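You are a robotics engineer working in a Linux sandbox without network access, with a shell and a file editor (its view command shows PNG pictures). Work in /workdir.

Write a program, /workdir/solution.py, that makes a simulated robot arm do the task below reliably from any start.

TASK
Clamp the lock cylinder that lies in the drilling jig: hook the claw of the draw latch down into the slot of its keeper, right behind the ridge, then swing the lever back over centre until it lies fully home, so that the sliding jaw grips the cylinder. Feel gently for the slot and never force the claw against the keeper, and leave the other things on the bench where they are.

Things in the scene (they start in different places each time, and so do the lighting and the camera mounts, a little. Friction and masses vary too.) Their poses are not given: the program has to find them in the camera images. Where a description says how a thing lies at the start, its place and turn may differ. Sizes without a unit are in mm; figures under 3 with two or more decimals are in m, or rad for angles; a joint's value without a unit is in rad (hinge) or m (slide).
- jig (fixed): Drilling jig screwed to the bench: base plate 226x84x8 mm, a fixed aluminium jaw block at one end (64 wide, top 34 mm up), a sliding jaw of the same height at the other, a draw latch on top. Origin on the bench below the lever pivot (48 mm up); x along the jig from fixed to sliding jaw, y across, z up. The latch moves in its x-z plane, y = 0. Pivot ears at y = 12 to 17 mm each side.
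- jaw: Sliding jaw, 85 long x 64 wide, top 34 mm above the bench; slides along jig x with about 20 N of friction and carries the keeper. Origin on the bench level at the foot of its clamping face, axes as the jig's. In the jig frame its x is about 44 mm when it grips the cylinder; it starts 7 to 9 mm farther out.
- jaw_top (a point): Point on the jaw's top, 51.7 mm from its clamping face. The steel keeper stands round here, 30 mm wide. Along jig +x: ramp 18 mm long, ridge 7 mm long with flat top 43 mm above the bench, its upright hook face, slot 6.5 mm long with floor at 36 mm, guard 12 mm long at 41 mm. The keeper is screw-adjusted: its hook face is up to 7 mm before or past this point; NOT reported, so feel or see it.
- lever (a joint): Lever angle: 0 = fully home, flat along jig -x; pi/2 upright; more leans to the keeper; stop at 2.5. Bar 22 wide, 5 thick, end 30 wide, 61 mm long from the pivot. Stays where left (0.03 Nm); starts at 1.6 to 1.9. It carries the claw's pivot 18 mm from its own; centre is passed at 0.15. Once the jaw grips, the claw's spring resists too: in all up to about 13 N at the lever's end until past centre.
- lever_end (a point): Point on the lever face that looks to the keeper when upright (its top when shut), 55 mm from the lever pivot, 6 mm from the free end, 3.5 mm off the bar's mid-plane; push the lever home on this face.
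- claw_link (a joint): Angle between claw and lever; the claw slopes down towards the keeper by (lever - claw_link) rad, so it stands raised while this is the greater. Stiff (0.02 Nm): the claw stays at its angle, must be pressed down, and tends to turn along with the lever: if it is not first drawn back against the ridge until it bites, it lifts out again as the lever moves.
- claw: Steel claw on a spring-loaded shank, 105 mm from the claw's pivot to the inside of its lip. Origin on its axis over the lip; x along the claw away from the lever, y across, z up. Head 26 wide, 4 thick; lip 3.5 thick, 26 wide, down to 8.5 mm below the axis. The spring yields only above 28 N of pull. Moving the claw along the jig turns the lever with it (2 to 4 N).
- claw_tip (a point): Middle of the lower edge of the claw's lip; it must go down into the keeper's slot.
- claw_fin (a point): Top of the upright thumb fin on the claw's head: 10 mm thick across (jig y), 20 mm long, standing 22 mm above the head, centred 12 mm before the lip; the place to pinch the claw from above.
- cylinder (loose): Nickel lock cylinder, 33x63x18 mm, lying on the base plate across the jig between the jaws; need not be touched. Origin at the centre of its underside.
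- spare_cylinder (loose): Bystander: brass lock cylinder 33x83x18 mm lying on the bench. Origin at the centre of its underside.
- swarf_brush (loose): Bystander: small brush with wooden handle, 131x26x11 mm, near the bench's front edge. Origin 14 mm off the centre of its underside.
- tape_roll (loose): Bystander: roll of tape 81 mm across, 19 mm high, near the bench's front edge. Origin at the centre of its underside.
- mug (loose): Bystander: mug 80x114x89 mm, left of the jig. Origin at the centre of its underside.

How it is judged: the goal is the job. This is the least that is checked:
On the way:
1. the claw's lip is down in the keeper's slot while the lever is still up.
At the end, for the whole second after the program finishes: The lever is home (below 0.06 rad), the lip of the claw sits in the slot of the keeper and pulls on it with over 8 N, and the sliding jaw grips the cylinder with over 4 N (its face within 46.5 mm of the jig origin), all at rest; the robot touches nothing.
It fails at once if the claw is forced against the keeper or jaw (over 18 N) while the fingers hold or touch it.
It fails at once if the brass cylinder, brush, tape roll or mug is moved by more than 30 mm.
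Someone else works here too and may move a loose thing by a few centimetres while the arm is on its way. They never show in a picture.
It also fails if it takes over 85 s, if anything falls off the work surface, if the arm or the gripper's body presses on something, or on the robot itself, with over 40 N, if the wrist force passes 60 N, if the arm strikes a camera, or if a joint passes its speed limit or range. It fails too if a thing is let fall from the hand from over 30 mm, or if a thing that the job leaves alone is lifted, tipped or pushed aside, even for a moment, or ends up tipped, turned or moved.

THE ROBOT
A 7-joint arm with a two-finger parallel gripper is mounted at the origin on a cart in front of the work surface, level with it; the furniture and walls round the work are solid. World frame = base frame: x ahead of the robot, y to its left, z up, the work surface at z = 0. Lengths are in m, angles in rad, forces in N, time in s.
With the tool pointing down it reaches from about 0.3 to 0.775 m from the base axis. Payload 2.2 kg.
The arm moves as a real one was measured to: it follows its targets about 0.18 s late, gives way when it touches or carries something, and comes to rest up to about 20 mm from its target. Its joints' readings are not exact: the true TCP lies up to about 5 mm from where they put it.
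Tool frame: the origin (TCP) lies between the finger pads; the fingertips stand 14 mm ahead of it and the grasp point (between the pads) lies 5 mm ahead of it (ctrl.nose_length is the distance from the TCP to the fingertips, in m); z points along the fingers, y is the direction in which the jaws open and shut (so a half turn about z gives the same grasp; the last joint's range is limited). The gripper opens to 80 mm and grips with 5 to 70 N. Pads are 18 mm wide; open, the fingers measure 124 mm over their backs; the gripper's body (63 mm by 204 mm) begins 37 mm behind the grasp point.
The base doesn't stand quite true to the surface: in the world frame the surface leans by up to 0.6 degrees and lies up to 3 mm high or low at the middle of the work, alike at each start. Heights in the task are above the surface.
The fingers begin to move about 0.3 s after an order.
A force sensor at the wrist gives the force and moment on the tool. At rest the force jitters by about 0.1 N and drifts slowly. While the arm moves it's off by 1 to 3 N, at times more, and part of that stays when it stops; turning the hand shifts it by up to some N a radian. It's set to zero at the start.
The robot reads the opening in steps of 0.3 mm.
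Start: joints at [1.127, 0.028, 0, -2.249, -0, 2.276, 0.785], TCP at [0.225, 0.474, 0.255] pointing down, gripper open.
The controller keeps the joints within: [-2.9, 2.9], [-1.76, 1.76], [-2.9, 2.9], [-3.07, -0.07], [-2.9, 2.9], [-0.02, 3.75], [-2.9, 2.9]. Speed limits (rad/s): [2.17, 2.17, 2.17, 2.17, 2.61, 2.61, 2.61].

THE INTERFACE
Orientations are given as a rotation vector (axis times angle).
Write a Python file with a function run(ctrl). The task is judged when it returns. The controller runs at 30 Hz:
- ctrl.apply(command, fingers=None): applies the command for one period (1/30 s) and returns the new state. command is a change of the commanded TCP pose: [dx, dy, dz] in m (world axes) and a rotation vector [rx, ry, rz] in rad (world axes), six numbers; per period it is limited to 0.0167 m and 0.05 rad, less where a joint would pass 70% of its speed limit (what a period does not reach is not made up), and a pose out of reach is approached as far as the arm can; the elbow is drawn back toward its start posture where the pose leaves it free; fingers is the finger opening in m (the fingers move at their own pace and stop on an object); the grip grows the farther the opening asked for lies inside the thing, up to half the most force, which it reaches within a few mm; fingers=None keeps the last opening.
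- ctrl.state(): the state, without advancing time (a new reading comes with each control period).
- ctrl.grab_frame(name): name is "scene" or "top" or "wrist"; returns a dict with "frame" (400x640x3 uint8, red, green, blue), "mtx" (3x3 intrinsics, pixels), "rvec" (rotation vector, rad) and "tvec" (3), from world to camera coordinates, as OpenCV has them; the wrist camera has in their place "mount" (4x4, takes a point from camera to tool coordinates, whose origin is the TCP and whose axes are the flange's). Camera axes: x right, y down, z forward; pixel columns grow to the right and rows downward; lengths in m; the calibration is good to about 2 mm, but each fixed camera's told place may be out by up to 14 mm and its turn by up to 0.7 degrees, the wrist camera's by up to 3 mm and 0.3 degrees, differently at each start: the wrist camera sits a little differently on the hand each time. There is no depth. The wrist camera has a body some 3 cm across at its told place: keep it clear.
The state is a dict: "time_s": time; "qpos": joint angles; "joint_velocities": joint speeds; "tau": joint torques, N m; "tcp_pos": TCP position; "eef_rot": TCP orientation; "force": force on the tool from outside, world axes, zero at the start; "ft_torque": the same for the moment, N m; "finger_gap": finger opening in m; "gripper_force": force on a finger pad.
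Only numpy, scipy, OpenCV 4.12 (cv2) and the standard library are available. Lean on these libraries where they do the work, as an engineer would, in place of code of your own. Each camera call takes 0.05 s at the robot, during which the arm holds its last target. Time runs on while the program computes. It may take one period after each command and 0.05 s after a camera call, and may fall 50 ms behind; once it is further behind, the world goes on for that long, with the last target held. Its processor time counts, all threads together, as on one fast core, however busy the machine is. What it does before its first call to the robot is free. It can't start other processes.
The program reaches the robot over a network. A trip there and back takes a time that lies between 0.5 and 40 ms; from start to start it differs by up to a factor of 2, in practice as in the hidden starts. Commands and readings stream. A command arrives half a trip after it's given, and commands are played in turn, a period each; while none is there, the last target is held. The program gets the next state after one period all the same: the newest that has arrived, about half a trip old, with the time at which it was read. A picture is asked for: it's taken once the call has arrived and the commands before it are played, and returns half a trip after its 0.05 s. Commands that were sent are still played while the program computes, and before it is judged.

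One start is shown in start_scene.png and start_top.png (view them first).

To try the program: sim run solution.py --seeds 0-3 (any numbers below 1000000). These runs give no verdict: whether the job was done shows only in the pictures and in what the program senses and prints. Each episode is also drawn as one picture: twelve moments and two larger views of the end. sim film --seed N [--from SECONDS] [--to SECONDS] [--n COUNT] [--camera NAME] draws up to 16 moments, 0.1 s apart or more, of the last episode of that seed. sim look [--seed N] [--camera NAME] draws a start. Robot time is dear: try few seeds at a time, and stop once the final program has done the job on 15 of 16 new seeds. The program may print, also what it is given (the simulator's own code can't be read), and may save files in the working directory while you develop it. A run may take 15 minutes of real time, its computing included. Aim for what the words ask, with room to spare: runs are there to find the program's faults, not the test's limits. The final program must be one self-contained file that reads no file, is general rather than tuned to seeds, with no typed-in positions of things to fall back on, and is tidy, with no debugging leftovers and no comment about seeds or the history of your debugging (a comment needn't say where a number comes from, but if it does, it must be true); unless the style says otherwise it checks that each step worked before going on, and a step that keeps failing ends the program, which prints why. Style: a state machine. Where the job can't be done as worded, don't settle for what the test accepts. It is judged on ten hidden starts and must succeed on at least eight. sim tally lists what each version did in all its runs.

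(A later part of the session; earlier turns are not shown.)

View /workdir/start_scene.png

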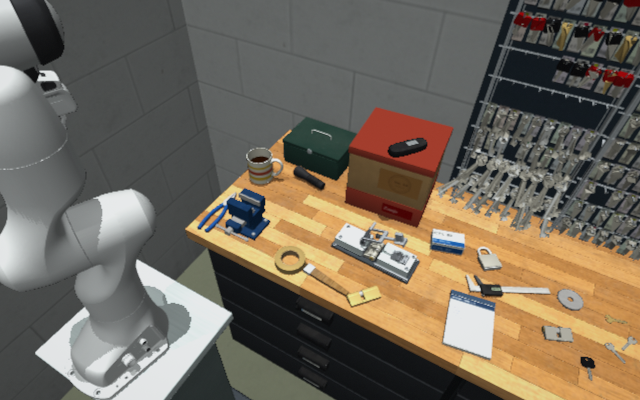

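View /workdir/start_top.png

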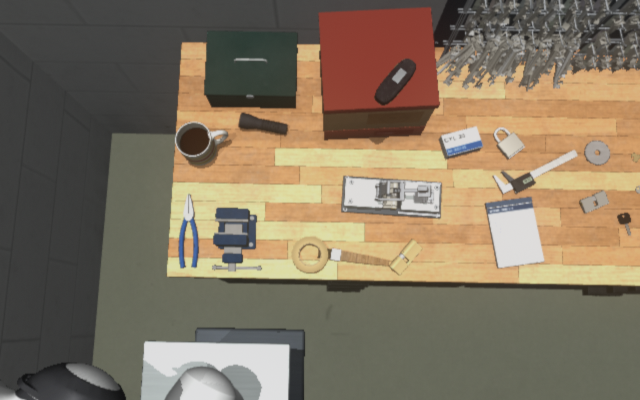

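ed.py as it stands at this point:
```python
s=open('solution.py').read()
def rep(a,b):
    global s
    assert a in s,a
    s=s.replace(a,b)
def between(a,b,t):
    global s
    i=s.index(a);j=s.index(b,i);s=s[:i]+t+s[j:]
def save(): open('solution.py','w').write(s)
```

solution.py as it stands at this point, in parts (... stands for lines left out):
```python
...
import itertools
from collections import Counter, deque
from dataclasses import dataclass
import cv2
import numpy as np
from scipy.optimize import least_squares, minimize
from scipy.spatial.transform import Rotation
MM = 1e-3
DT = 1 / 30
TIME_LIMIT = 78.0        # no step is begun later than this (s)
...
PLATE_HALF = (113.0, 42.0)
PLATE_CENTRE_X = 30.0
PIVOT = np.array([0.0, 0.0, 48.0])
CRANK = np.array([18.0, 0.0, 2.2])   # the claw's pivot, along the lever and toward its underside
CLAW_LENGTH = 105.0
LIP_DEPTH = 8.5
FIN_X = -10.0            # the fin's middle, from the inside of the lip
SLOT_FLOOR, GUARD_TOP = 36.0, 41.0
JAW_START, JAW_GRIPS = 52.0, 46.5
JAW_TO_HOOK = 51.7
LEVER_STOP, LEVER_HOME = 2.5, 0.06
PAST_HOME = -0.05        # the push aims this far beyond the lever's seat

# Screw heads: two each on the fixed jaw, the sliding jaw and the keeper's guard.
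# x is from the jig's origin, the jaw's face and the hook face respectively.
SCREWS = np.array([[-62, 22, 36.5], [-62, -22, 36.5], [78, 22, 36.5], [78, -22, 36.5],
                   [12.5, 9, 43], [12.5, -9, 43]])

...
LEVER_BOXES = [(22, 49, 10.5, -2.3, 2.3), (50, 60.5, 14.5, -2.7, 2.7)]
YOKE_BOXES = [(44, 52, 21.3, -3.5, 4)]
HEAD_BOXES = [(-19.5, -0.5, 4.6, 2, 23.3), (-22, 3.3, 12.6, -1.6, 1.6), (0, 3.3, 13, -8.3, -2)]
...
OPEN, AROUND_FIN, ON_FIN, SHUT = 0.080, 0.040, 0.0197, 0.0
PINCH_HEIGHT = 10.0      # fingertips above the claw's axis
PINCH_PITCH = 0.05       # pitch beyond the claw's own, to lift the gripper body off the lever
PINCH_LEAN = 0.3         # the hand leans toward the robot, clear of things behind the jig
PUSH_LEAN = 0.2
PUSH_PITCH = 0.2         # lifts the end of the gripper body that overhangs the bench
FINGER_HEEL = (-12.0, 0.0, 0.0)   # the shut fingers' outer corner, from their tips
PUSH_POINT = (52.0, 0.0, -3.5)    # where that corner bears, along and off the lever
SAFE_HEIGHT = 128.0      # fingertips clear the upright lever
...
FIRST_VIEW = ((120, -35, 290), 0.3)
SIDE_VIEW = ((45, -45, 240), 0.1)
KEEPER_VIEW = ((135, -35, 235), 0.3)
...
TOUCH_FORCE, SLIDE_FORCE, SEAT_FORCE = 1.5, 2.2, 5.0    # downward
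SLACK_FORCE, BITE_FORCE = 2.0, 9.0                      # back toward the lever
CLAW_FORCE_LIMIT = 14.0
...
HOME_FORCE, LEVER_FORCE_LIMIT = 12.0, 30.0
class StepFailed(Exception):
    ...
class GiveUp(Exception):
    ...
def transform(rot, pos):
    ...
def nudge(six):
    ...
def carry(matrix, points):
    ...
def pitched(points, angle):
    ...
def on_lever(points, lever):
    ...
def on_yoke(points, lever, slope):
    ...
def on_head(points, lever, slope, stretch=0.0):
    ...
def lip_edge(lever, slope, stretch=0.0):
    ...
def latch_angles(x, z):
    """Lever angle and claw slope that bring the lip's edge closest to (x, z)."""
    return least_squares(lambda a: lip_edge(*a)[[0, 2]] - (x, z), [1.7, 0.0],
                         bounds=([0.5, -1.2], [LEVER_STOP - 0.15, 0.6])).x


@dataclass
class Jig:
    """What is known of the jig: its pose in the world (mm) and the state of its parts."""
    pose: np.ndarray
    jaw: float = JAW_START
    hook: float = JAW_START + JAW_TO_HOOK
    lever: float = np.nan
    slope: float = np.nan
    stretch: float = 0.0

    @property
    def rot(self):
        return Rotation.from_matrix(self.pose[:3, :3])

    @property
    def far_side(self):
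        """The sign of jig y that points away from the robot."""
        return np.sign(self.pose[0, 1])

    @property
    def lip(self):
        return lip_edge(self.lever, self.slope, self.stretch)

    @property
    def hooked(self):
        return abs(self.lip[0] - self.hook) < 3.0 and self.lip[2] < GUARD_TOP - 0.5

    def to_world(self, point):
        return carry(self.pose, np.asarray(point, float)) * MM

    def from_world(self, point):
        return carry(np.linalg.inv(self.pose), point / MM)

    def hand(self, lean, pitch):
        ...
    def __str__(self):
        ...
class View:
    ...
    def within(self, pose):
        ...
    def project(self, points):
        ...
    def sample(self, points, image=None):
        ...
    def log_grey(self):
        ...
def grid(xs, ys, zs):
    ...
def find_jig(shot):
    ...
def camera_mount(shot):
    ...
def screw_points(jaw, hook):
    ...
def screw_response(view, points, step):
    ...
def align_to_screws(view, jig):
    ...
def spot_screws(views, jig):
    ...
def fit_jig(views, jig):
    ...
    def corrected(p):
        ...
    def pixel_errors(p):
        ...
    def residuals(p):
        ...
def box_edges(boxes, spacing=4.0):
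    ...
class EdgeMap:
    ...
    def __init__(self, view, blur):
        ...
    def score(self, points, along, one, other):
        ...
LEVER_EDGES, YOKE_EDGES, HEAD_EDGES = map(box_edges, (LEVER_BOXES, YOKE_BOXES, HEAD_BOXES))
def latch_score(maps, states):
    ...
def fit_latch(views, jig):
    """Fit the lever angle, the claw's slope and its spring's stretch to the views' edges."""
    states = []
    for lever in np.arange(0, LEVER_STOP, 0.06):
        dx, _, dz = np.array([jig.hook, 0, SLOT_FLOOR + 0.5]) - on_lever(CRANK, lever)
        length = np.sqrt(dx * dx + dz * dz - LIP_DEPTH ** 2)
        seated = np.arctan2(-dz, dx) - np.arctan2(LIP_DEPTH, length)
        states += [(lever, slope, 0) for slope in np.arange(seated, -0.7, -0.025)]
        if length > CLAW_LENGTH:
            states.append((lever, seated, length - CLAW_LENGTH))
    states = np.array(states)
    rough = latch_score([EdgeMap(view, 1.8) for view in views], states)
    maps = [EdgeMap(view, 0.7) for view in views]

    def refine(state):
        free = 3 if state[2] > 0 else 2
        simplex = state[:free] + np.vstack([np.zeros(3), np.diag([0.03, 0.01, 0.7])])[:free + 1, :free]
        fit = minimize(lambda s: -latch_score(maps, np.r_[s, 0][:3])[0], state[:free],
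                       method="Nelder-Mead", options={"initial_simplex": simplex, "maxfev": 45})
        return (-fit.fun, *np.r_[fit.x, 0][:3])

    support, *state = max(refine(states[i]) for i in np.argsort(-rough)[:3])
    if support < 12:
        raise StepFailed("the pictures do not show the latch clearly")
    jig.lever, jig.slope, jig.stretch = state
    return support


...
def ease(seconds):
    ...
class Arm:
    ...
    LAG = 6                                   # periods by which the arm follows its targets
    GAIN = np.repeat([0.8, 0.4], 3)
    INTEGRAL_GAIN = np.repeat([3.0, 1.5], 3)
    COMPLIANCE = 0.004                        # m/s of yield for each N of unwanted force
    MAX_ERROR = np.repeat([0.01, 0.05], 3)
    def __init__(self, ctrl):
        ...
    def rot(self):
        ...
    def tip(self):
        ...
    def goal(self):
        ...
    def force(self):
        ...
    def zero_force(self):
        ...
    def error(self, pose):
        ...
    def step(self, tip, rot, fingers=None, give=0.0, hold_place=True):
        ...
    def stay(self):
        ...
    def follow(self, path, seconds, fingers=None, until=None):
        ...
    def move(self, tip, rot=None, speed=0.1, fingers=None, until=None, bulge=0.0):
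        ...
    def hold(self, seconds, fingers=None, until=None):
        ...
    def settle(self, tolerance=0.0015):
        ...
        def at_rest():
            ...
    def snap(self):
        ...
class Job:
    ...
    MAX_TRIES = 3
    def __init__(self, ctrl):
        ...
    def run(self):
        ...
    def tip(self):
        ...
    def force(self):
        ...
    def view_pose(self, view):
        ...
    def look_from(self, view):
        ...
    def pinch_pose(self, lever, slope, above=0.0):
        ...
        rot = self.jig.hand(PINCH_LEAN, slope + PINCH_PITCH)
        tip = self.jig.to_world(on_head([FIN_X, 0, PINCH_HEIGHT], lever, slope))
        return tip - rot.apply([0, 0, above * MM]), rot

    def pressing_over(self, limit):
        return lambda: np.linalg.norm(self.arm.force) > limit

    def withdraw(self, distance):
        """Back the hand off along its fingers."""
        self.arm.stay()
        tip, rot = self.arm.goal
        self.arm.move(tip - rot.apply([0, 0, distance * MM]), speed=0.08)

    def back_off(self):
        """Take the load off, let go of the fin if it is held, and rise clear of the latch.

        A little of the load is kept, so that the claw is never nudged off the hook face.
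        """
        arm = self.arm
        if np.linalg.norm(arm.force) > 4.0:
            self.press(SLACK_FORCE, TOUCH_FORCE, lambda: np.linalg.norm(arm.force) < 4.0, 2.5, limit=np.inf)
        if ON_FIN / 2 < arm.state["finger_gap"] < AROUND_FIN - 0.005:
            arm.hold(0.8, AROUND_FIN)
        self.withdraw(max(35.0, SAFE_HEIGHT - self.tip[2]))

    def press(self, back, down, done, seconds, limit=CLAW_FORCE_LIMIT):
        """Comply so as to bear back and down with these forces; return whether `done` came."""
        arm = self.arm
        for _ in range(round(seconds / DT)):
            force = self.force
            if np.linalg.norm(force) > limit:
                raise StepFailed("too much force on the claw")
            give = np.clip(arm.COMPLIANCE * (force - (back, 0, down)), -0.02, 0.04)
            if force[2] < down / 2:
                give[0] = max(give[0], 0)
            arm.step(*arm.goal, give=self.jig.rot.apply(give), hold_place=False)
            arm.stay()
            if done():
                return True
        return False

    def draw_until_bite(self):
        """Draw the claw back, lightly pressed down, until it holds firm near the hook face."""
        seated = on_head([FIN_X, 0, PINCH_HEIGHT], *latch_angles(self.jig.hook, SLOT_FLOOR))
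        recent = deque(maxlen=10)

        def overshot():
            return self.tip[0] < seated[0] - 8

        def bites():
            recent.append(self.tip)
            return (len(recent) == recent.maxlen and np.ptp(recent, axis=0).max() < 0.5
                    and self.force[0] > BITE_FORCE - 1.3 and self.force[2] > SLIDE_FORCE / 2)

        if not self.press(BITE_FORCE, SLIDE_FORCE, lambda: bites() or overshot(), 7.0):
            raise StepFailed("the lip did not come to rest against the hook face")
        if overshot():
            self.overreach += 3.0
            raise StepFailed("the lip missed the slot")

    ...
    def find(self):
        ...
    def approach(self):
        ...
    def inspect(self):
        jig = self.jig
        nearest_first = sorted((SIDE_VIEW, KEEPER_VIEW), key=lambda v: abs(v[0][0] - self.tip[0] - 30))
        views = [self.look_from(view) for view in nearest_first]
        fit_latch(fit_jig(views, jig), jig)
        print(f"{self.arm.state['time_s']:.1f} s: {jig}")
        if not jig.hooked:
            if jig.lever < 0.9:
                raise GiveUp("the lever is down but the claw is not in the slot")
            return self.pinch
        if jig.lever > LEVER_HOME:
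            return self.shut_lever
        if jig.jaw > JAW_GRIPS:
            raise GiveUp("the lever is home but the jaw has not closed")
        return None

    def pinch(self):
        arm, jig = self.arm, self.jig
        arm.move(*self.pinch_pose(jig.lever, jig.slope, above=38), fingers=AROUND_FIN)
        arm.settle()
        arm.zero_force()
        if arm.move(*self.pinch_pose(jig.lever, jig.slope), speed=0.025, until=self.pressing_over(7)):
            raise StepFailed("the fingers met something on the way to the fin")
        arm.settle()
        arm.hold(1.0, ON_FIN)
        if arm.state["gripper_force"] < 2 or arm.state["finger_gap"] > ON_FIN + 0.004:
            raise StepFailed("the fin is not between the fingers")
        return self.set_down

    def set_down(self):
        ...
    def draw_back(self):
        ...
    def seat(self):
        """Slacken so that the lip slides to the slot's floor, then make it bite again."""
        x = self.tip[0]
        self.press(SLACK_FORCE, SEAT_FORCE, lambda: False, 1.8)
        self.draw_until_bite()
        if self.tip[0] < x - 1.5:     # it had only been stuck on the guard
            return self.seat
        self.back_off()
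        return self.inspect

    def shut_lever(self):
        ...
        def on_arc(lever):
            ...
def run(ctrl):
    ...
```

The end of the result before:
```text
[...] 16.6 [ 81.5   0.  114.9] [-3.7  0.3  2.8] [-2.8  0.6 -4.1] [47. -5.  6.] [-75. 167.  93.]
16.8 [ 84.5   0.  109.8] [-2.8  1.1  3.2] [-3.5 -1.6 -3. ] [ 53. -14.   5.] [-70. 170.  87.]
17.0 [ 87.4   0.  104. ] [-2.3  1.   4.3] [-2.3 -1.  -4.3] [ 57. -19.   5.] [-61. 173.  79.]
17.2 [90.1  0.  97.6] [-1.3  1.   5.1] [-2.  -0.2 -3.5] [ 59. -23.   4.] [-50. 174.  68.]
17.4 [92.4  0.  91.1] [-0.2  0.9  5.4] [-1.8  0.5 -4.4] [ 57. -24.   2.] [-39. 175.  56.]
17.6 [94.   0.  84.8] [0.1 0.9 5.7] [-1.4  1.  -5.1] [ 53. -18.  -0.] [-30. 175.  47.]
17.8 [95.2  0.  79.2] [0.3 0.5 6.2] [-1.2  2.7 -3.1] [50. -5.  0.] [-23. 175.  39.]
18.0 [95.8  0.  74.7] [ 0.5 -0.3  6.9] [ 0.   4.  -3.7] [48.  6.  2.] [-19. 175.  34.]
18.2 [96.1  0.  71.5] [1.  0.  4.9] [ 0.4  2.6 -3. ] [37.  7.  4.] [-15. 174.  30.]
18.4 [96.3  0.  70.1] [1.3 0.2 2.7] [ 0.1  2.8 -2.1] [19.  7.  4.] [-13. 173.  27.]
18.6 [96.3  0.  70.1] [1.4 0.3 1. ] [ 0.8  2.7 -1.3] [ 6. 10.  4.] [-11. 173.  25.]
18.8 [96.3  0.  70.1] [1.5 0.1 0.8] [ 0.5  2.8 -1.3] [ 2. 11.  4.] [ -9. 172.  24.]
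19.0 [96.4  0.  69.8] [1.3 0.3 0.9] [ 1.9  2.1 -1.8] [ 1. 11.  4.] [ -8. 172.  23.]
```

```bash
cd /workdir; python3 - <<'E'
from ed import *
rep("""        self.press(SLACK_FORCE, SEAT_FORCE, lambda: False, 1.8)
""","""        at_rest = self.rest_watch(0.6, 0.25)
        self.press(SLACK_FORCE, SEAT_FORCE, lambda: at_rest() and self.force[0] < SLACK_FORCE + 0.7
                   and self.force[2] > SEAT_FORCE - 0.6, 3.5)
""")
between("        recent = deque(maxlen=10)","        if not self.press(BITE",'''        at_rest = self.rest_watch(0.35, 0.5)

        def overshot():
            return self.tip[0] < seated[0] - 8

        def bites():
            return at_rest() and self.force[0] > BITE_FORCE - 1.3 and self.force[2] > SLIDE_FORCE / 2

''')
rep("    def withdraw(self, distance):",'''    def rest_watch(self, seconds, play):
        """A test, to be asked each period, that the fingertips have kept still for so long."""
        recent = deque(maxlen=round(seconds / DT))

        def at_rest():
            recent.append(self.tip)
            return len(recent) == recent.maxlen and np.ptp(recent, axis=0).max() < play

        return at_rest

    def withdraw(self, distance):''')
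between("    def withdraw(self, distance):","    def back_off","")
rep("        self.withdraw(max(35.0, SAFE_HEIGHT - self.tip[2]))\n","""        arm.stay()
        tip, rot = arm.goal
        arm.move(tip - rot.apply([0, 0, max(35.0, SAFE_HEIGHT - self.tip[2]) * MM]), speed=0.08)
""")
between("    @property\n    def hooked","    def to_world",'''    def hooked(self, below):
        """Whether the lip is at the hook face, with its edge below this height."""
        return abs(self.lip[0] - self.hook) < 3.0 and self.lip[2] < below

''')
between("        if not jig.hooked:","    def pinch(self",'''        if jig.lever < LEVER_HOME and jig.hooked(below=RIDGE_TOP - 1.0):
            if jig.jaw > JAW_GRIPS:
                raise GiveUp("the lever is home but the jaw has not closed")
            return None
        if jig.hooked(below=GUARD_TOP - 0.5):
            return self.shut_lever
        if jig.lever < LEVER_LOW:
            raise GiveUp("the lever is down but the claw is not in the slot")
        return self.pinch

''')
rep("SLOT_FLOOR, GUARD_TOP = 36.0, 41.0","SLOT_FLOOR, GUARD_TOP, RIDGE_TOP = 36.0, 41.0, 43.0")
rep("PAST_HOME =","LEVER_LOW = 0.7          # below this the lever can't be raised by drawing the claw\nPAST_HOME =")
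rep("seated, -0.7, -0.025","seated, -0.85, -0.025")
rep("    jig.lever, jig.slope, jig.stretch = state\n    return support\n","    jig.lever, jig.slope, jig.stretch = state\n")
rep("below this the lever can't be raised by drawing the claw","below this, drawing the claw has little purchase on the lever")
save()
E
cat solution.py; awk 'length>100' solution.py
```

```text
"""Clamp the lock cylinder in the drilling jig by hooking and shutting its draw latch.

The top camera finds the jig roughly. The wrist camera then measures it by its screws and
fits a model of the latch. The fin is pinched lengthwise, which keeps the long gripper body
over the jig and away from what stands behind it; the slot is felt for with light forces,
and the lever is pushed home with the shut fingers. The camera checks each stage.

Lengths are in mm and in the jig frame, except where the world or the robot is named (m).
"""
import itertools
from collections import Counter, deque
from dataclasses import dataclass

import cv2
import numpy as np
from scipy.optimize import least_squares, minimize
from scipy.spatial.transform import Rotation

MM = 1e-3
DT = 1 / 30
TIME_LIMIT = 78.0        # no step is begun later than this (s)

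# The jig and its latch.
PLATE_HALF = (113.0, 42.0)
PLATE_CENTRE_X = 30.0
PIVOT = np.array([0.0, 0.0, 48.0])
CRANK = np.array([18.0, 0.0, 2.2])   # the claw's pivot, along the lever and toward its underside
CLAW_LENGTH = 105.0
LIP_DEPTH = 8.5
FIN_X = -10.0            # the fin's middle, from the inside of the lip
SLOT_FLOOR, GUARD_TOP, RIDGE_TOP = 36.0, 41.0, 43.0
JAW_START, JAW_GRIPS = 52.0, 46.5
JAW_TO_HOOK = 51.7
LEVER_STOP, LEVER_HOME = 2.5, 0.06
LEVER_LOW = 0.7          # below this, drawing the claw has little purchase on the lever
PAST_HOME = -0.05        # the push aims this far beyond the lever's seat

# Screw heads: two each on the fixed jaw, the sliding jaw and the keeper's guard.
# x is from the jig's origin, the jaw's face and the hook face respectively.
SCREWS = np.array([[-62, 22, 36.5], [-62, -22, 36.5], [78, 22, 36.5], [78, -22, 36.5],
                   [12.5, 9, 43], [12.5, -9, 43]])

# Boxes (x from, x to, half width, z from, z to). x runs along the part, from the lever's
# pivot, the claw's pivot and the inside of the lip respectively.
LEVER_BOXES = [(22, 49, 10.5, -2.3, 2.3), (50, 60.5, 14.5, -2.7, 2.7)]
YOKE_BOXES = [(44, 52, 21.3, -3.5, 4)]
HEAD_BOXES = [(-19.5, -0.5, 4.6, 2, 23.3), (-22, 3.3, 12.6, -1.6, 1.6), (0, 3.3, 13, -8.3, -2)]

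# The hand.
OPEN, AROUND_FIN, ON_FIN, SHUT = 0.080, 0.040, 0.0197, 0.0
PINCH_HEIGHT = 10.0      # fingertips above the claw's axis
PINCH_PITCH = 0.05       # pitch beyond the claw's own, to lift the gripper body off the lever
PINCH_LEAN = 0.3         # the hand leans toward the robot, clear of things behind the jig
PUSH_LEAN = 0.2
PUSH_PITCH = 0.2         # lifts the end of the gripper body that overhangs the bench
FINGER_HEEL = (-12.0, 0.0, 0.0)   # the shut fingers' outer corner, from their tips
PUSH_POINT = (52.0, 0.0, -3.5)    # where that corner bears, along and off the lever

SAFE_HEIGHT = 128.0      # fingertips clear the upright lever

# Camera place and the hand's pitch for each picture.
FIRST_VIEW = ((120, -35, 290), 0.3)
SIDE_VIEW = ((45, -45, 240), 0.1)
KEEPER_VIEW = ((135, -35, 235), 0.3)

# Forces (N) on the held claw.
TOUCH_FORCE, SLIDE_FORCE, SEAT_FORCE = 1.5, 2.2, 5.0    # downward
SLACK_FORCE, BITE_FORCE = 2.0, 9.0                      # back toward the lever
CLAW_FORCE_LIMIT = 14.0
# Forces (N) on the lever.
HOME_FORCE, LEVER_FORCE_LIMIT = 12.0, 30.0


class StepFailed(Exception):
    """A step did not have its effect, and may be tried again."""


class GiveUp(Exception):
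    """The job cannot be finished."""


# ---------------------------------------------------------------- geometry

def transform(rot, pos):
    matrix = np.eye(4)
    matrix[:3, :3], matrix[:3, 3] = rot.as_matrix(), pos
    return matrix


def nudge(six):
    """The rigid transform of a shift and a rotation vector."""
    return transform(Rotation.from_rotvec(six[3:]), six[:3])


def carry(matrix, points):
    return points @ matrix[:3, :3].T + matrix[:3, 3]


def pitched(points, angle):
    """Points turned about y by each of the angles (positive dips +x)."""
    x, y, z = np.moveaxis(np.asarray(points, float), -1, 0)
    c, s = np.cos(angle), np.sin(angle)
    return np.stack(np.broadcast_arrays(c * x + s * z, y, c * z - s * x), -1)


def on_lever(points, lever):
    return PIVOT + pitched(points, lever + np.pi)


def on_yoke(points, lever, slope):
    return on_lever(CRANK, lever) + pitched(points, slope)


def on_head(points, lever, slope, stretch=0.0):
    return on_yoke(points, lever, slope) + pitched([1, 0, 0], slope) * (
        CLAW_LENGTH + np.asarray(stretch)[..., None])


def lip_edge(lever, slope, stretch=0.0):
    """The lower inside edge of the claw's lip."""
    return on_head([0, 0, -LIP_DEPTH], lever, slope, stretch)


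def latch_angles(x, z):
    """Lever angle and claw slope that bring the lip's edge closest to (x, z)."""
    return least_squares(lambda a: lip_edge(*a)[[0, 2]] - (x, z), [1.7, 0.0],
                         bounds=([0.5, -1.2], [LEVER_STOP - 0.15, 0.6])).x


@dataclass
class Jig:
    """What is known of the jig: its pose in the world (mm) and the state of its parts."""
    pose: np.ndarray
    jaw: float = JAW_START
    hook: float = JAW_START + JAW_TO_HOOK
    lever: float = np.nan
    slope: float = np.nan
    stretch: float = 0.0

    @property
    def rot(self):
        return Rotation.from_matrix(self.pose[:3, :3])

    @property
    def far_side(self):
        """The sign of jig y that points away from the robot."""
        return np.sign(self.pose[0, 1])

    @property
    def lip(self):
        return lip_edge(self.lever, self.slope, self.stretch)

    def hooked(self, below):
        """Whether the lip is at the hook face, with its edge below this height."""
        return abs(self.lip[0] - self.hook) < 3.0 and self.lip[2] < below

    def to_world(self, point):
        return carry(self.pose, np.asarray(point, float)) * MM

    def from_world(self, point):
        return carry(np.linalg.inv(self.pose), point / MM)

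    def hand(self, lean, pitch):
        """World orientation of a hand that opens along the jig, camera on the far side."""
        side = self.far_side
        down = Rotation.from_matrix([[0, side, 0], [side, 0, 0], [0, 0, -1]])
        return self.rot * Rotation.from_euler("xy", [side * lean, pitch]) * down

    def __str__(self):
        return (f"lever {self.lever:.2f} rad, lip at x {self.lip[0]:.1f} z {self.lip[2]:.1f}, "
                f"hook face {self.hook:.1f}, jaw {self.jaw:.1f}")


# ---------------------------------------------------------------- vision

@dataclass
class View:
    """A picture and the transform (mm) from some frame to its camera."""
    image: np.ndarray
    mtx: np.ndarray
    to_camera: np.ndarray

    def within(self, pose):
        """The same view, for points given in the frame that has this pose."""
        return View(self.image, self.mtx, self.to_camera @ pose)

    def project(self, points):
        q = carry(self.to_camera, points) @ self.mtx.T
        return q[..., :2] / q[..., 2:]

    def sample(self, points, image=None):
        """Image values at a two-dimensional array of points."""
        return cv2.remap(self.image if image is None else image,
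                         self.project(points).astype(np.float32), None, cv2.INTER_LINEAR)

    def log_grey(self):
        return np.log(self.image.astype(np.float32).mean(2) + 10)


def grid(xs, ys, zs):
    """A plane of points; one of the three arguments is a single number."""
    return np.stack(np.meshgrid(xs, ys, zs, indexing="ij"), -1).squeeze()


def find_jig(shot):
    """The jig as the top camera shows it: a grey rectangle on the coloured bench."""
    view = View(shot["frame"], shot["mtx"],
                transform(Rotation.from_rotvec(shot["rvec"]), shot["tvec"] / MM))
    step = 3.0
    reachable = grid(np.arange(250, 800, step), np.arange(-750, 750, step), 25.0)
    flat = view.sample(reachable).astype(np.float32)
    saturation = np.ptp(flat, axis=2) / (flat.max(2) + 1)
    grey = np.clip((0.32 - saturation) / 0.12, 0, 1) * (flat.max(2) > 0).astype(np.float32)
    span = np.arange(-47, 48) * step
    offsets = grid(span, span, 0.0)
    found = []
    for yaw in np.radians(np.arange(0, 180, 3)):
        local = abs(offsets @ Rotation.from_euler("z", yaw).as_matrix())[..., :2]
        plate = (local < PLATE_HALF).all(2)
        rim = (local < np.add(PLATE_HALF, 15)).all(2) & ~plate
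        match = cv2.filter2D(grey, -1, (plate / plate.sum() - rim / rim.sum()).astype(np.float32))
        _, score, _, (col, row) = cv2.minMaxLoc(match)
        found.append((score, yaw, row, col))
    score, yaw, row, col = max(found)
    if score < 0.5:
        raise StepFailed("the top camera does not show the jig")

    centre = reachable[row, col] * (1, 1, 0)
    turns = [Rotation.from_euler("z", yaw + half) for half in (0, np.pi)]
    poses = [transform(turn, centre - turn.apply([PLATE_CENTRE_X, 0, 0])) for turn in turns]
    bare_top = grid(np.arange(-55, -25, 2.0), np.arange(-16, 17, 2.0), 34.0)
    return Jig(max(poses, key=lambda pose: view.within(pose).sample(bare_top).mean()))


def camera_mount(shot):
    """The wrist camera's mount (mm), corrected so that the open fingers appear centred."""
    mount = shot["mount"].copy()
    mount[:3, 3] /= MM
    view = View(shot["frame"], shot["mtx"], np.linalg.inv(mount))
    ys = np.arange(43, 56, 0.1)
    pad_backs = []
    for side in (1, -1):
        profile = view.sample(grid(9.0, side * ys, np.arange(-1, 5, 0.5)), view.log_grey()).mean(1)
        pad_backs.append(side * ys[np.argmax(profile[6:] - profile[:-6]) + 3])
    mount[1, 3] -= np.clip(np.mean(pad_backs), -3, 3)
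    return mount


def screw_points(jaw, hook):
    return SCREWS + np.outer(np.repeat([0, jaw, hook], 2), [1, 0, 0])


def screw_response(view, points, step):
    """How much darker each point of a plane is than all of a ring around it."""
    flat = view.sample(points, view.log_grey())
    flat = cv2.GaussianBlur(flat, None, 0.4 / step)
    ring = np.zeros((2 * round(2.6 / step) + 1,) * 2, np.uint8)
    cv2.circle(ring, (len(ring) // 2,) * 2, len(ring) // 2, 1)
    depth = cv2.erode(flat, ring, borderValue=0) - cv2.GaussianBlur(flat, None, 0.7 / step)
    return cv2.GaussianBlur(np.maximum(depth, 0), None, 0.5 / step)


def align_to_screws(view, jig):
    """Shift and turn the rough pose until the jaws' four screws fall on dark spots."""
    step = 0.5
    xs, ys = np.arange(-115, 180, step), np.arange(-75, 75, step)
    response = screw_response(view.within(jig.pose), grid(xs, ys, SCREWS[0, 2]), step)
    response = cv2.dilate(np.minimum(response / 0.08, 1), np.ones((15, 7), np.uint8))
    response = cv2.GaussianBlur(response, None, 2.0)
    reach = round(40 / step)
    found = []
    for yaw in np.radians(np.arange(-6, 6.1, 0.5)):
        corners = Rotation.from_euler("z", yaw).apply(screw_points(jig.jaw, jig.hook)[:4])
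        cells = np.round((corners[:, :2] - (xs[0], ys[0])) / step).astype(int)
        match = sum(cv2.getRectSubPix(response, (2 * reach + 1,) * 2, (float(j), float(i)))
                    for i, j in cells)
        _, score, _, (j, i) = cv2.minMaxLoc(match)
        found.append((score, yaw, (i - reach) * step, (j - reach) * step))
    score, yaw, dx, dy = max(found)
    if score < 2.0:
        raise StepFailed("the wrist camera does not show the jig's screws")
    jig.pose = jig.pose @ nudge([dx, dy, 0, 0, 0, yaw])


def spot_screws(views, jig):
    """Per view, the pixel places of the screws that it shows, by index."""
    step = 0.25
    views = [view.within(jig.pose) for view in views]
    points = screw_points(jig.jaw, jig.hook)
    spots = [{} for _ in views]
    for pair, reach in (((0, 1), 10), ((2, 3), 16), ((4, 5), 17)):
        window = grid(np.arange(-reach, reach, step), np.arange(-9, 9, step), 0.0)
        maps = {(k, index): screw_response(view, points[index] + window, step)
                for k, view in enumerate(views) for index in pair}
        votes = sum(cv2.dilate(np.minimum(m, 0.1), np.ones((11, 11), np.uint8))
                    for m in maps.values())
        near = cv2.dilate((votes == votes.max()).astype(np.uint8), np.ones((13, 13), np.uint8))
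        for (k, index), response in maps.items():
            _, peak, _, (j, i) = cv2.minMaxLoc(response, near)
            if peak > 0.03:
                weight = np.maximum(response - peak / 2, 0)
                weight *= np.linalg.norm(window - window[i, j], axis=2) < 2
                offset = np.tensordot(weight, window) / weight.sum()
                spots[k][index] = views[k].project(points[index] + offset)
    return spots


def fit_jig(views, jig):
    """Fit the jig's pose, jaw and hook face to the screws; return the views in the jig frame.

    Each view may shift a little, since the arm's readings are not exact.
    """
    spots = spot_screws(views, jig)
    seen = {index for found in spots for index in found}
    if len(seen) < 4 or len({index // 2 for index in seen}) < 3:
        raise StepFailed(f"only {len(seen)} of the jig's six screws are visible")
    tilt = jig.pose[2, :2]

    def corrected(p):
        return [View(v.image, v.mtx, nudge(shift) @ v.to_camera @ jig.pose @ nudge(p[:6]))
                for v, shift in zip(views, p[8:].reshape(-1, 6))]

    def pixel_errors(p):
        points = screw_points(*p[6:8])
        return np.concatenate([view.project(points[index]) - pixel
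                               for view, found in zip(corrected(p), spots)
                               for index, pixel in found.items()])

    def residuals(p):
        level = np.array([tilt[1] + p[3], p[4] - tilt[0]]) / 0.008
        height = (jig.pose[2, 3] + p[2]) / 5.0
        shifts = p[8:].reshape(-1, 6) / np.repeat([0.7, 0.003], 3)
        return np.r_[pixel_errors(p) / 0.3, level, height, shifts.ravel()]

    start = np.r_[np.zeros(6), jig.jaw, jig.hook, np.zeros(6 * len(views))]
    p = least_squares(residuals, start, loss="soft_l1", x_scale="jac", max_nfev=25).x
    if np.percentile(abs(pixel_errors(p)), 80) > 1.0:
        raise StepFailed("the spots in the pictures do not fit the jig's screws")
    in_jig = corrected(p)
    jig.pose, jig.jaw, jig.hook = jig.pose @ nudge(p[:6]), p[6], p[7]
    return in_jig


def box_edges(boxes, spacing=4.0):
    """Points along the boxes' edges, each with its direction and its two faces' normals."""
    rows, axes = [], np.eye(3)
    for x0, x1, half, z0, z1 in boxes:
        centre = np.array([x0 + x1, 0, z0 + z1]) / 2
        size = np.array([x1 - x0, 2 * half, z1 - z0])
        for k, a, b in itertools.product(range(3), (1, -1), (1, -1)):
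            one, other = a * axes[k - 1], b * axes[k - 2]
            count = max(1, round(size[k] / spacing))
            for t in (np.arange(count) + 0.5) / count - 0.5:
                rows.append((centre + size * (t * axes[k] + (one + other) / 2), axes[k], one, other))
    return np.moveaxis(np.array(rows), 1, 0)


class EdgeMap:
    """Scores how well the outlines of boxes lie on a view's edges."""

    def __init__(self, view, blur):
        self.view = view
        self.eye = np.linalg.inv(view.to_camera)[:3, 3]
< truncated lines 364-450 >
... np.zeros(3)

    @property
    def rot(self):
        return Rotation.from_rotvec(self.state["eef_rot"])

    @property
    def tip(self):
        return self.state["tcp_pos"] + self.rot.apply(self.nose)

    @property
    def goal(self):
        return self.trail[-1]

    @property
    def force(self):
        return np.mean(list(self.forces)[-3:], axis=0) - self.force_zero

    def zero_force(self):
        self.force_zero = np.mean(self.forces, axis=0)

    def error(self, pose):
        return np.r_[pose[0] - self.tip, (pose[1] * self.rot.inv()).as_rotvec()]

    def step(self, tip, rot, fingers=None, give=0.0, hold_place=True):
        """One period toward a pose, the command also drifting at the velocity `give`.

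        The feedback fades in fast moves, where the error is lag rather than friction.
        """
        error = np.clip(self.error(self.trail[0]), -self.MAX_ERROR, self.MAX_ERROR)
        speed = np.linalg.norm(tip - self.trail[0][0]) / (self.LAG * DT)
        error /= 1 + (speed / 0.06) ** 2
        error[:3] *= hold_place
        self.trail.append((tip, rot))
        self.trim += self.INTEGRAL_GAIN * error * DT
        self.trim[:3] += give * DT
        offset = self.trim + self.GAIN * error
        tip, rot = tip + offset[:3], Rotation.from_rotvec(offset[3:]) * rot
        shift = (tip - rot.apply(self.nose)) - (self.sent[0] - self.sent[1].apply(self.nose))
        turn = (rot * self.sent[1].inv()).as_rotvec()
        self.sent = (tip, rot)
        self.state = self.ctrl.apply(np.r_[shift, turn], fingers)
        self.forces.append(self.state["force"])

    def stay(self):
        """Take the present place as the goal, without a jump in the command."""
        self.trim[:3] = self.sent[0] - self.tip
        self.trail.extend([(self.tip, self.goal[1])] * self.LAG)

    def follow(self, path, seconds, fingers=None, until=None):
        """Run smoothly along path(0..1); return whether `until` cut the run short."""
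        for u in ease(seconds):
            self.step(*path(u), fingers)
            if until and until():
                return True
        return False

    def move(self, tip, rot=None, speed=0.1, fingers=None, until=None, bulge=0.0):
        """Go straight to a pose, or by an arc that bulges out so far at its middle."""
        start, start_rot = self.goal
        turn = np.zeros(3) if rot is None else (rot * start_rot.inv()).as_rotvec()
        seconds = 0.4 + max(np.linalg.norm(tip - start) / speed, np.linalg.norm(turn) / 0.45)
        return self.follow(lambda u: (start + u * (tip - start) + 4 * u * (1 - u) * bulge,
                                      Rotation.from_rotvec(u * turn) * start_rot),
                           seconds, fingers, until)

    def hold(self, seconds, fingers=None, until=None):
        pose = self.goal
        return self.follow(lambda _: pose, seconds, fingers, until)

    def settle(self, tolerance=0.0015):
        """Wait until the hand rests at its goal."""
        recent = deque(maxlen=6)

        def at_rest():
            recent.append(self.error(self.goal)[:3])
            return (len(recent) == recent.maxlen and np.ptp(recent, axis=0).max() < 0.0007
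                    and np.linalg.norm(recent[-1]) < tolerance)

        if not self.hold(2.0, until=at_rest) and np.linalg.norm(recent[-1]) > 4 * tolerance:
            raise StepFailed("the arm does not reach its goal")

    def snap(self):
        """A wrist picture for points in the world, taken with the command held still."""
        for _ in range(6):
            before = self.ctrl.apply(np.zeros(6))
        shot = self.ctrl.grab_frame("wrist")
        self.state = self.ctrl.state()
        rot = Rotation.from_rotvec([before["eef_rot"], self.state["eef_rot"]]).mean()
        tool = transform(rot, (before["tcp_pos"] + self.state["tcp_pos"]) / 2 / MM)
        return View(shot["frame"], shot["mtx"], np.linalg.inv(tool @ self.mount))


# ---------------------------------------------------------------- the job

class Job:
    """The state machine. Each state does one step, checks it and returns the next state."""

    MAX_TRIES = 3

    def __init__(self, ctrl):
        self.ctrl = ctrl
        self.arm = Arm(ctrl)
        self.jig = None
        self.poor_looks = 0       # each one shifts the viewpoints
        self.overreach = 3.5      # how far past the hook face the lip is set down

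    def run(self):
        state, failures, visits = self.find, Counter(), Counter()
        while state:
            name = state.__name__
            visits[name] += 1
            looking = state in (self.find, self.approach, self.inspect)
            if (failures[name] if looking else visits[name] - 1) >= self.MAX_TRIES:
                raise GiveUp(f"the step '{name}' keeps failing")
            if self.arm.state["time_s"] > TIME_LIMIT:
                raise GiveUp(f"no time is left for the step '{name}'")
            try:
                state = state()
            except StepFailed as failure:
                print(f"{name}: {failure}")
                failures[name] += 1
                if looking:
                    self.poor_looks += 1
                else:
                    self.back_off()
                    state = self.inspect

    # ---- helpers

    @property
    def tip(self):
        return self.jig.from_world(self.arm.tip)

    @property
    def force(self):
        return self.jig.rot.inv().apply(self.arm.force)

    def view_pose(self, view):
        (x, y, z), pitch = view
        rot = self.jig.hand(PINCH_LEAN, pitch)
        shift = 12.0 * self.poor_looks
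        camera = self.jig.to_world([x + shift, (y + shift / 2) * self.jig.far_side, z])
        return camera + rot.apply(self.arm.nose - self.arm.mount[:3, 3] * MM), rot

    def look_from(self, view):
        self.arm.move(*self.view_pose(view), speed=0.12, fingers=OPEN)
        self.arm.settle(0.005)
        return self.arm.snap()

    def pinch_pose(self, lever, slope, above=0.0):
        """The hand's pose on the fin, or backed off from there along the fingers."""
        rot = self.jig.hand(PINCH_LEAN, slope + PINCH_PITCH)
        tip = self.jig.to_world(on_head([FIN_X, 0, PINCH_HEIGHT], lever, slope))
        return tip - rot.apply([0, 0, above * MM]), rot

    def pressing_over(self, limit):
        return lambda: np.linalg.norm(self.arm.force) > limit

    def rest_watch(self, seconds, play):
        """A test, to be asked each period, that the fingertips have kept still for so long."""
        recent = deque(maxlen=round(seconds / DT))

        def at_rest():
            recent.append(self.tip)
            return len(recent) == recent.maxlen and np.ptp(recent, axis=0).max() < play

        return at_rest

    def back_off(self):
        """Take the load off, let go of the fin if it is held, and rise clear of the latch.

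        A little of the load is kept, so that the claw is never nudged off the hook face.
        """
        arm = self.arm
        if np.linalg.norm(arm.force) > 4.0:
            self.press(SLACK_FORCE, TOUCH_FORCE, lambda: np.linalg.norm(arm.force) < 4.0, 2.5, limit=np.inf)
        if ON_FIN / 2 < arm.state["finger_gap"] < AROUND_FIN - 0.005:
            arm.hold(0.8, AROUND_FIN)
        arm.stay()
        tip, rot = arm.goal
        arm.move(tip - rot.apply([0, 0, max(35.0, SAFE_HEIGHT - self.tip[2]) * MM]), speed=0.08)

    def press(self, back, down, done, seconds, limit=CLAW_FORCE_LIMIT):
        """Comply so as to bear back and down with these forces; return whether `done` came."""
        arm = self.arm
        for _ in range(round(seconds / DT)):
            force = self.force
            if np.linalg.norm(force) > limit:
                raise StepFailed("too much force on the claw")
            give = np.clip(arm.COMPLIANCE * (force - (back, 0, down)), -0.02, 0.04)
            if force[2] < down / 2:
                give[0] = max(give[0], 0)
            arm.step(*arm.goal, give=self.jig.rot.apply(give), hold_place=False)
            arm.stay()
            if done():
                return True
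        return False

    def draw_until_bite(self):
        """Draw the claw back, lightly pressed down, until it holds firm near the hook face."""
        seated = on_head([FIN_X, 0, PINCH_HEIGHT], *latch_angles(self.jig.hook, SLOT_FLOOR))
        at_rest = self.rest_watch(0.35, 0.5)

        def overshot():
            return self.tip[0] < seated[0] - 8

        def bites():
            return at_rest() and self.force[0] > BITE_FORCE - 1.3 and self.force[2] > SLIDE_FORCE / 2

        if not self.press(BITE_FORCE, SLIDE_FORCE, lambda: bites() or overshot(), 7.0):
            raise StepFailed("the lip did not come to rest against the hook face")
        if overshot():
            self.overreach += 3.0
            raise StepFailed("the lip missed the slot")

    # ---- states

    def find(self):
        self.jig = find_jig(self.ctrl.grab_frame("top"))
        return self.approach

    def approach(self):
        tip, rot = self.view_pose(FIRST_VIEW)
        far = np.linalg.norm(tip - self.arm.tip)
        self.arm.move(tip, rot, speed=0.22, bulge=far * np.array([0.1, 0, 0.05]))
        self.arm.settle(0.005)
        view = self.arm.snap()
        align_to_screws(view, self.jig)
        fit_jig([view], self.jig)
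        return self.inspect

    def inspect(self):
        jig = self.jig
        nearest_first = sorted((SIDE_VIEW, KEEPER_VIEW), key=lambda v: abs(v[0][0] - self.tip[0] - 30))
        views = [self.look_from(view) for view in nearest_first]
        fit_latch(fit_jig(views, jig), jig)
        print(f"{self.arm.state['time_s']:.1f} s: {jig}")
        if jig.lever < LEVER_HOME and jig.hooked(below=RIDGE_TOP - 1.0):
            if jig.jaw > JAW_GRIPS:
                raise GiveUp("the lever is home but the jaw has not closed")
            return None
        if jig.hooked(below=GUARD_TOP - 0.5):
            return self.shut_lever
        if jig.lever < LEVER_LOW:
            raise GiveUp("the lever is down but the claw is not in the slot")
        return self.pinch

    def pinch(self):
        arm, jig = self.arm, self.jig
        arm.move(*self.pinch_pose(jig.lever, jig.slope, above=38), fingers=AROUND_FIN)
        arm.settle()
        arm.zero_force()
        if arm.move(*self.pinch_pose(jig.lever, jig.slope), speed=0.025, until=self.pressing_over(7)):
            raise StepFailed("the fingers met something on the way to the fin")
        arm.settle()
        arm.hold(1.0, ON_FIN)
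        if arm.state["gripper_force"] < 2 or arm.state["finger_gap"] > ON_FIN + 0.004:
            raise StepFailed("the fin is not between the fingers")
        return self.set_down

    def set_down(self):
        """Bring the lip over the guard, just past the slot, and lower it until it touches."""
        arm, jig = self.arm, self.jig
        x = jig.hook + self.overreach
        start, over = np.array([jig.lever, jig.slope]), latch_angles(x, GUARD_TOP + 10)
        if arm.follow(lambda u: self.pinch_pose(*(start + u * (over - start))), 2.5,
                      until=self.pressing_over(10)):
            raise StepFailed("the claw met something on the way to the keeper")
        arm.settle(0.0025)
        under = latch_angles(x, SLOT_FLOOR - 6)
        if not arm.follow(lambda u: self.pinch_pose(*(over + u * (under - over))), 4.0,
                          until=lambda: self.force[2] > TOUCH_FORCE):
            raise StepFailed("the lip did not touch the keeper")
        return self.draw_back

    def draw_back(self):
        """Slide the lip back until it drops into the slot and meets the hook face."""
        self.draw_until_bite()
        return self.seat

    def seat(self):
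        """Slacken so that the lip slides to the slot's floor, then make it bite again."""
        x = self.tip[0]
        at_rest = self.rest_watch(0.6, 0.25)
        self.press(SLACK_FORCE, SEAT_FORCE, lambda: at_rest() and self.force[0] < SLACK_FORCE + 0.7
                   and self.force[2] > SEAT_FORCE - 0.6, 3.5)
        self.draw_until_bite()
        if self.tip[0] < x - 1.5:     # it had only been stuck on the guard
            return self.seat
        self.back_off()
        return self.inspect

    def shut_lever(self):
        """Roll the shut fingers along the arc of the lever's end, and press it home."""
        arm, jig = self.arm, self.jig
        rot = jig.hand(PUSH_LEAN, PUSH_PITCH)

        def on_arc(lever):
            return on_lever(PUSH_POINT, lever) - pitched(FINGER_HEEL, PUSH_PITCH)

        entry = on_arc(jig.lever) + pitched([0, 0, 14], min(jig.lever, np.pi / 2))
        arm.move(jig.to_world([entry[0], 0, SAFE_HEIGHT]), rot, fingers=SHUT)
        arm.hold(1.5, until=lambda: arm.state["finger_gap"] < 0.002)
        arm.settle(0.003)
        arm.zero_force()
        if arm.move(jig.to_world(entry), speed=0.04, until=self.pressing_over(8)):
            raise StepFailed("the fingers met something on the way to the lever")
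        arm.settle(0.002)
        arm.move(jig.to_world(on_arc(jig.lever)), speed=0.025)
        sweep = jig.lever + (PAST_HOME - jig.lever) * ease(2.0 + 2.6 * jig.lever)
        for lever in np.r_[sweep, np.full(45, PAST_HOME)]:
            force, tip = self.force, self.tip
            if force[2] > HOME_FORCE and tip[2] < PIVOT[2] + 14:
                self.back_off()
                return self.inspect
            if np.linalg.norm(force) > LEVER_FORCE_LIMIT:
                raise StepFailed("the lever resists too much")
            # The fingers do not slide on the lever, so yield to any force but the one that turns it.
            heel = tip + pitched(FINGER_HEEL, PUSH_PITCH) - PIVOT
            turning = np.array([heel[2], 0, -heel[0]]) / np.hypot(heel[0], heel[2])
            unwanted = force - turning * (turning @ force)
            arm.step(jig.to_world(on_arc(lever)), rot, give=arm.COMPLIANCE * jig.rot.apply(unwanted))
        raise StepFailed("the lever's stop was not felt")


def run(ctrl):
    try:
        Job(ctrl).run()
    except GiveUp as reason:
        print(f"stopped: {reason}")
    else:
        print("done: the lever is home and the jaw grips the cylinder")
                rows.append((centre + size * (t * axes[k] + (one + other) / 2), axes[k], one, other))
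        simplex = state[:free] + np.vstack([np.zeros(3), np.diag([0.03, 0.01, 0.7])])[:free + 1, :free]
            self.press(SLACK_FORCE, TOUCH_FORCE, lambda: np.linalg.norm(arm.force) < 4.0, 2.5, limit=np.inf)
            return at_rest() and self.force[0] > BITE_FORCE - 1.3 and self.force[2] > SLIDE_FORCE / 2
        nearest_first = sorted((SIDE_VIEW, KEEPER_VIEW), key=lambda v: abs(v[0][0] - self.tip[0] - 30))
        if arm.move(*self.pinch_pose(jig.lever, jig.slope), speed=0.025, until=self.pressing_over(7)):
            # The fingers do not slide on the lever, so yield to any force but the one that turns it.
            arm.step(jig.to_world(on_arc(lever)), rot, give=arm.COMPLIANCE * jig.rot.apply(unwanted))
```

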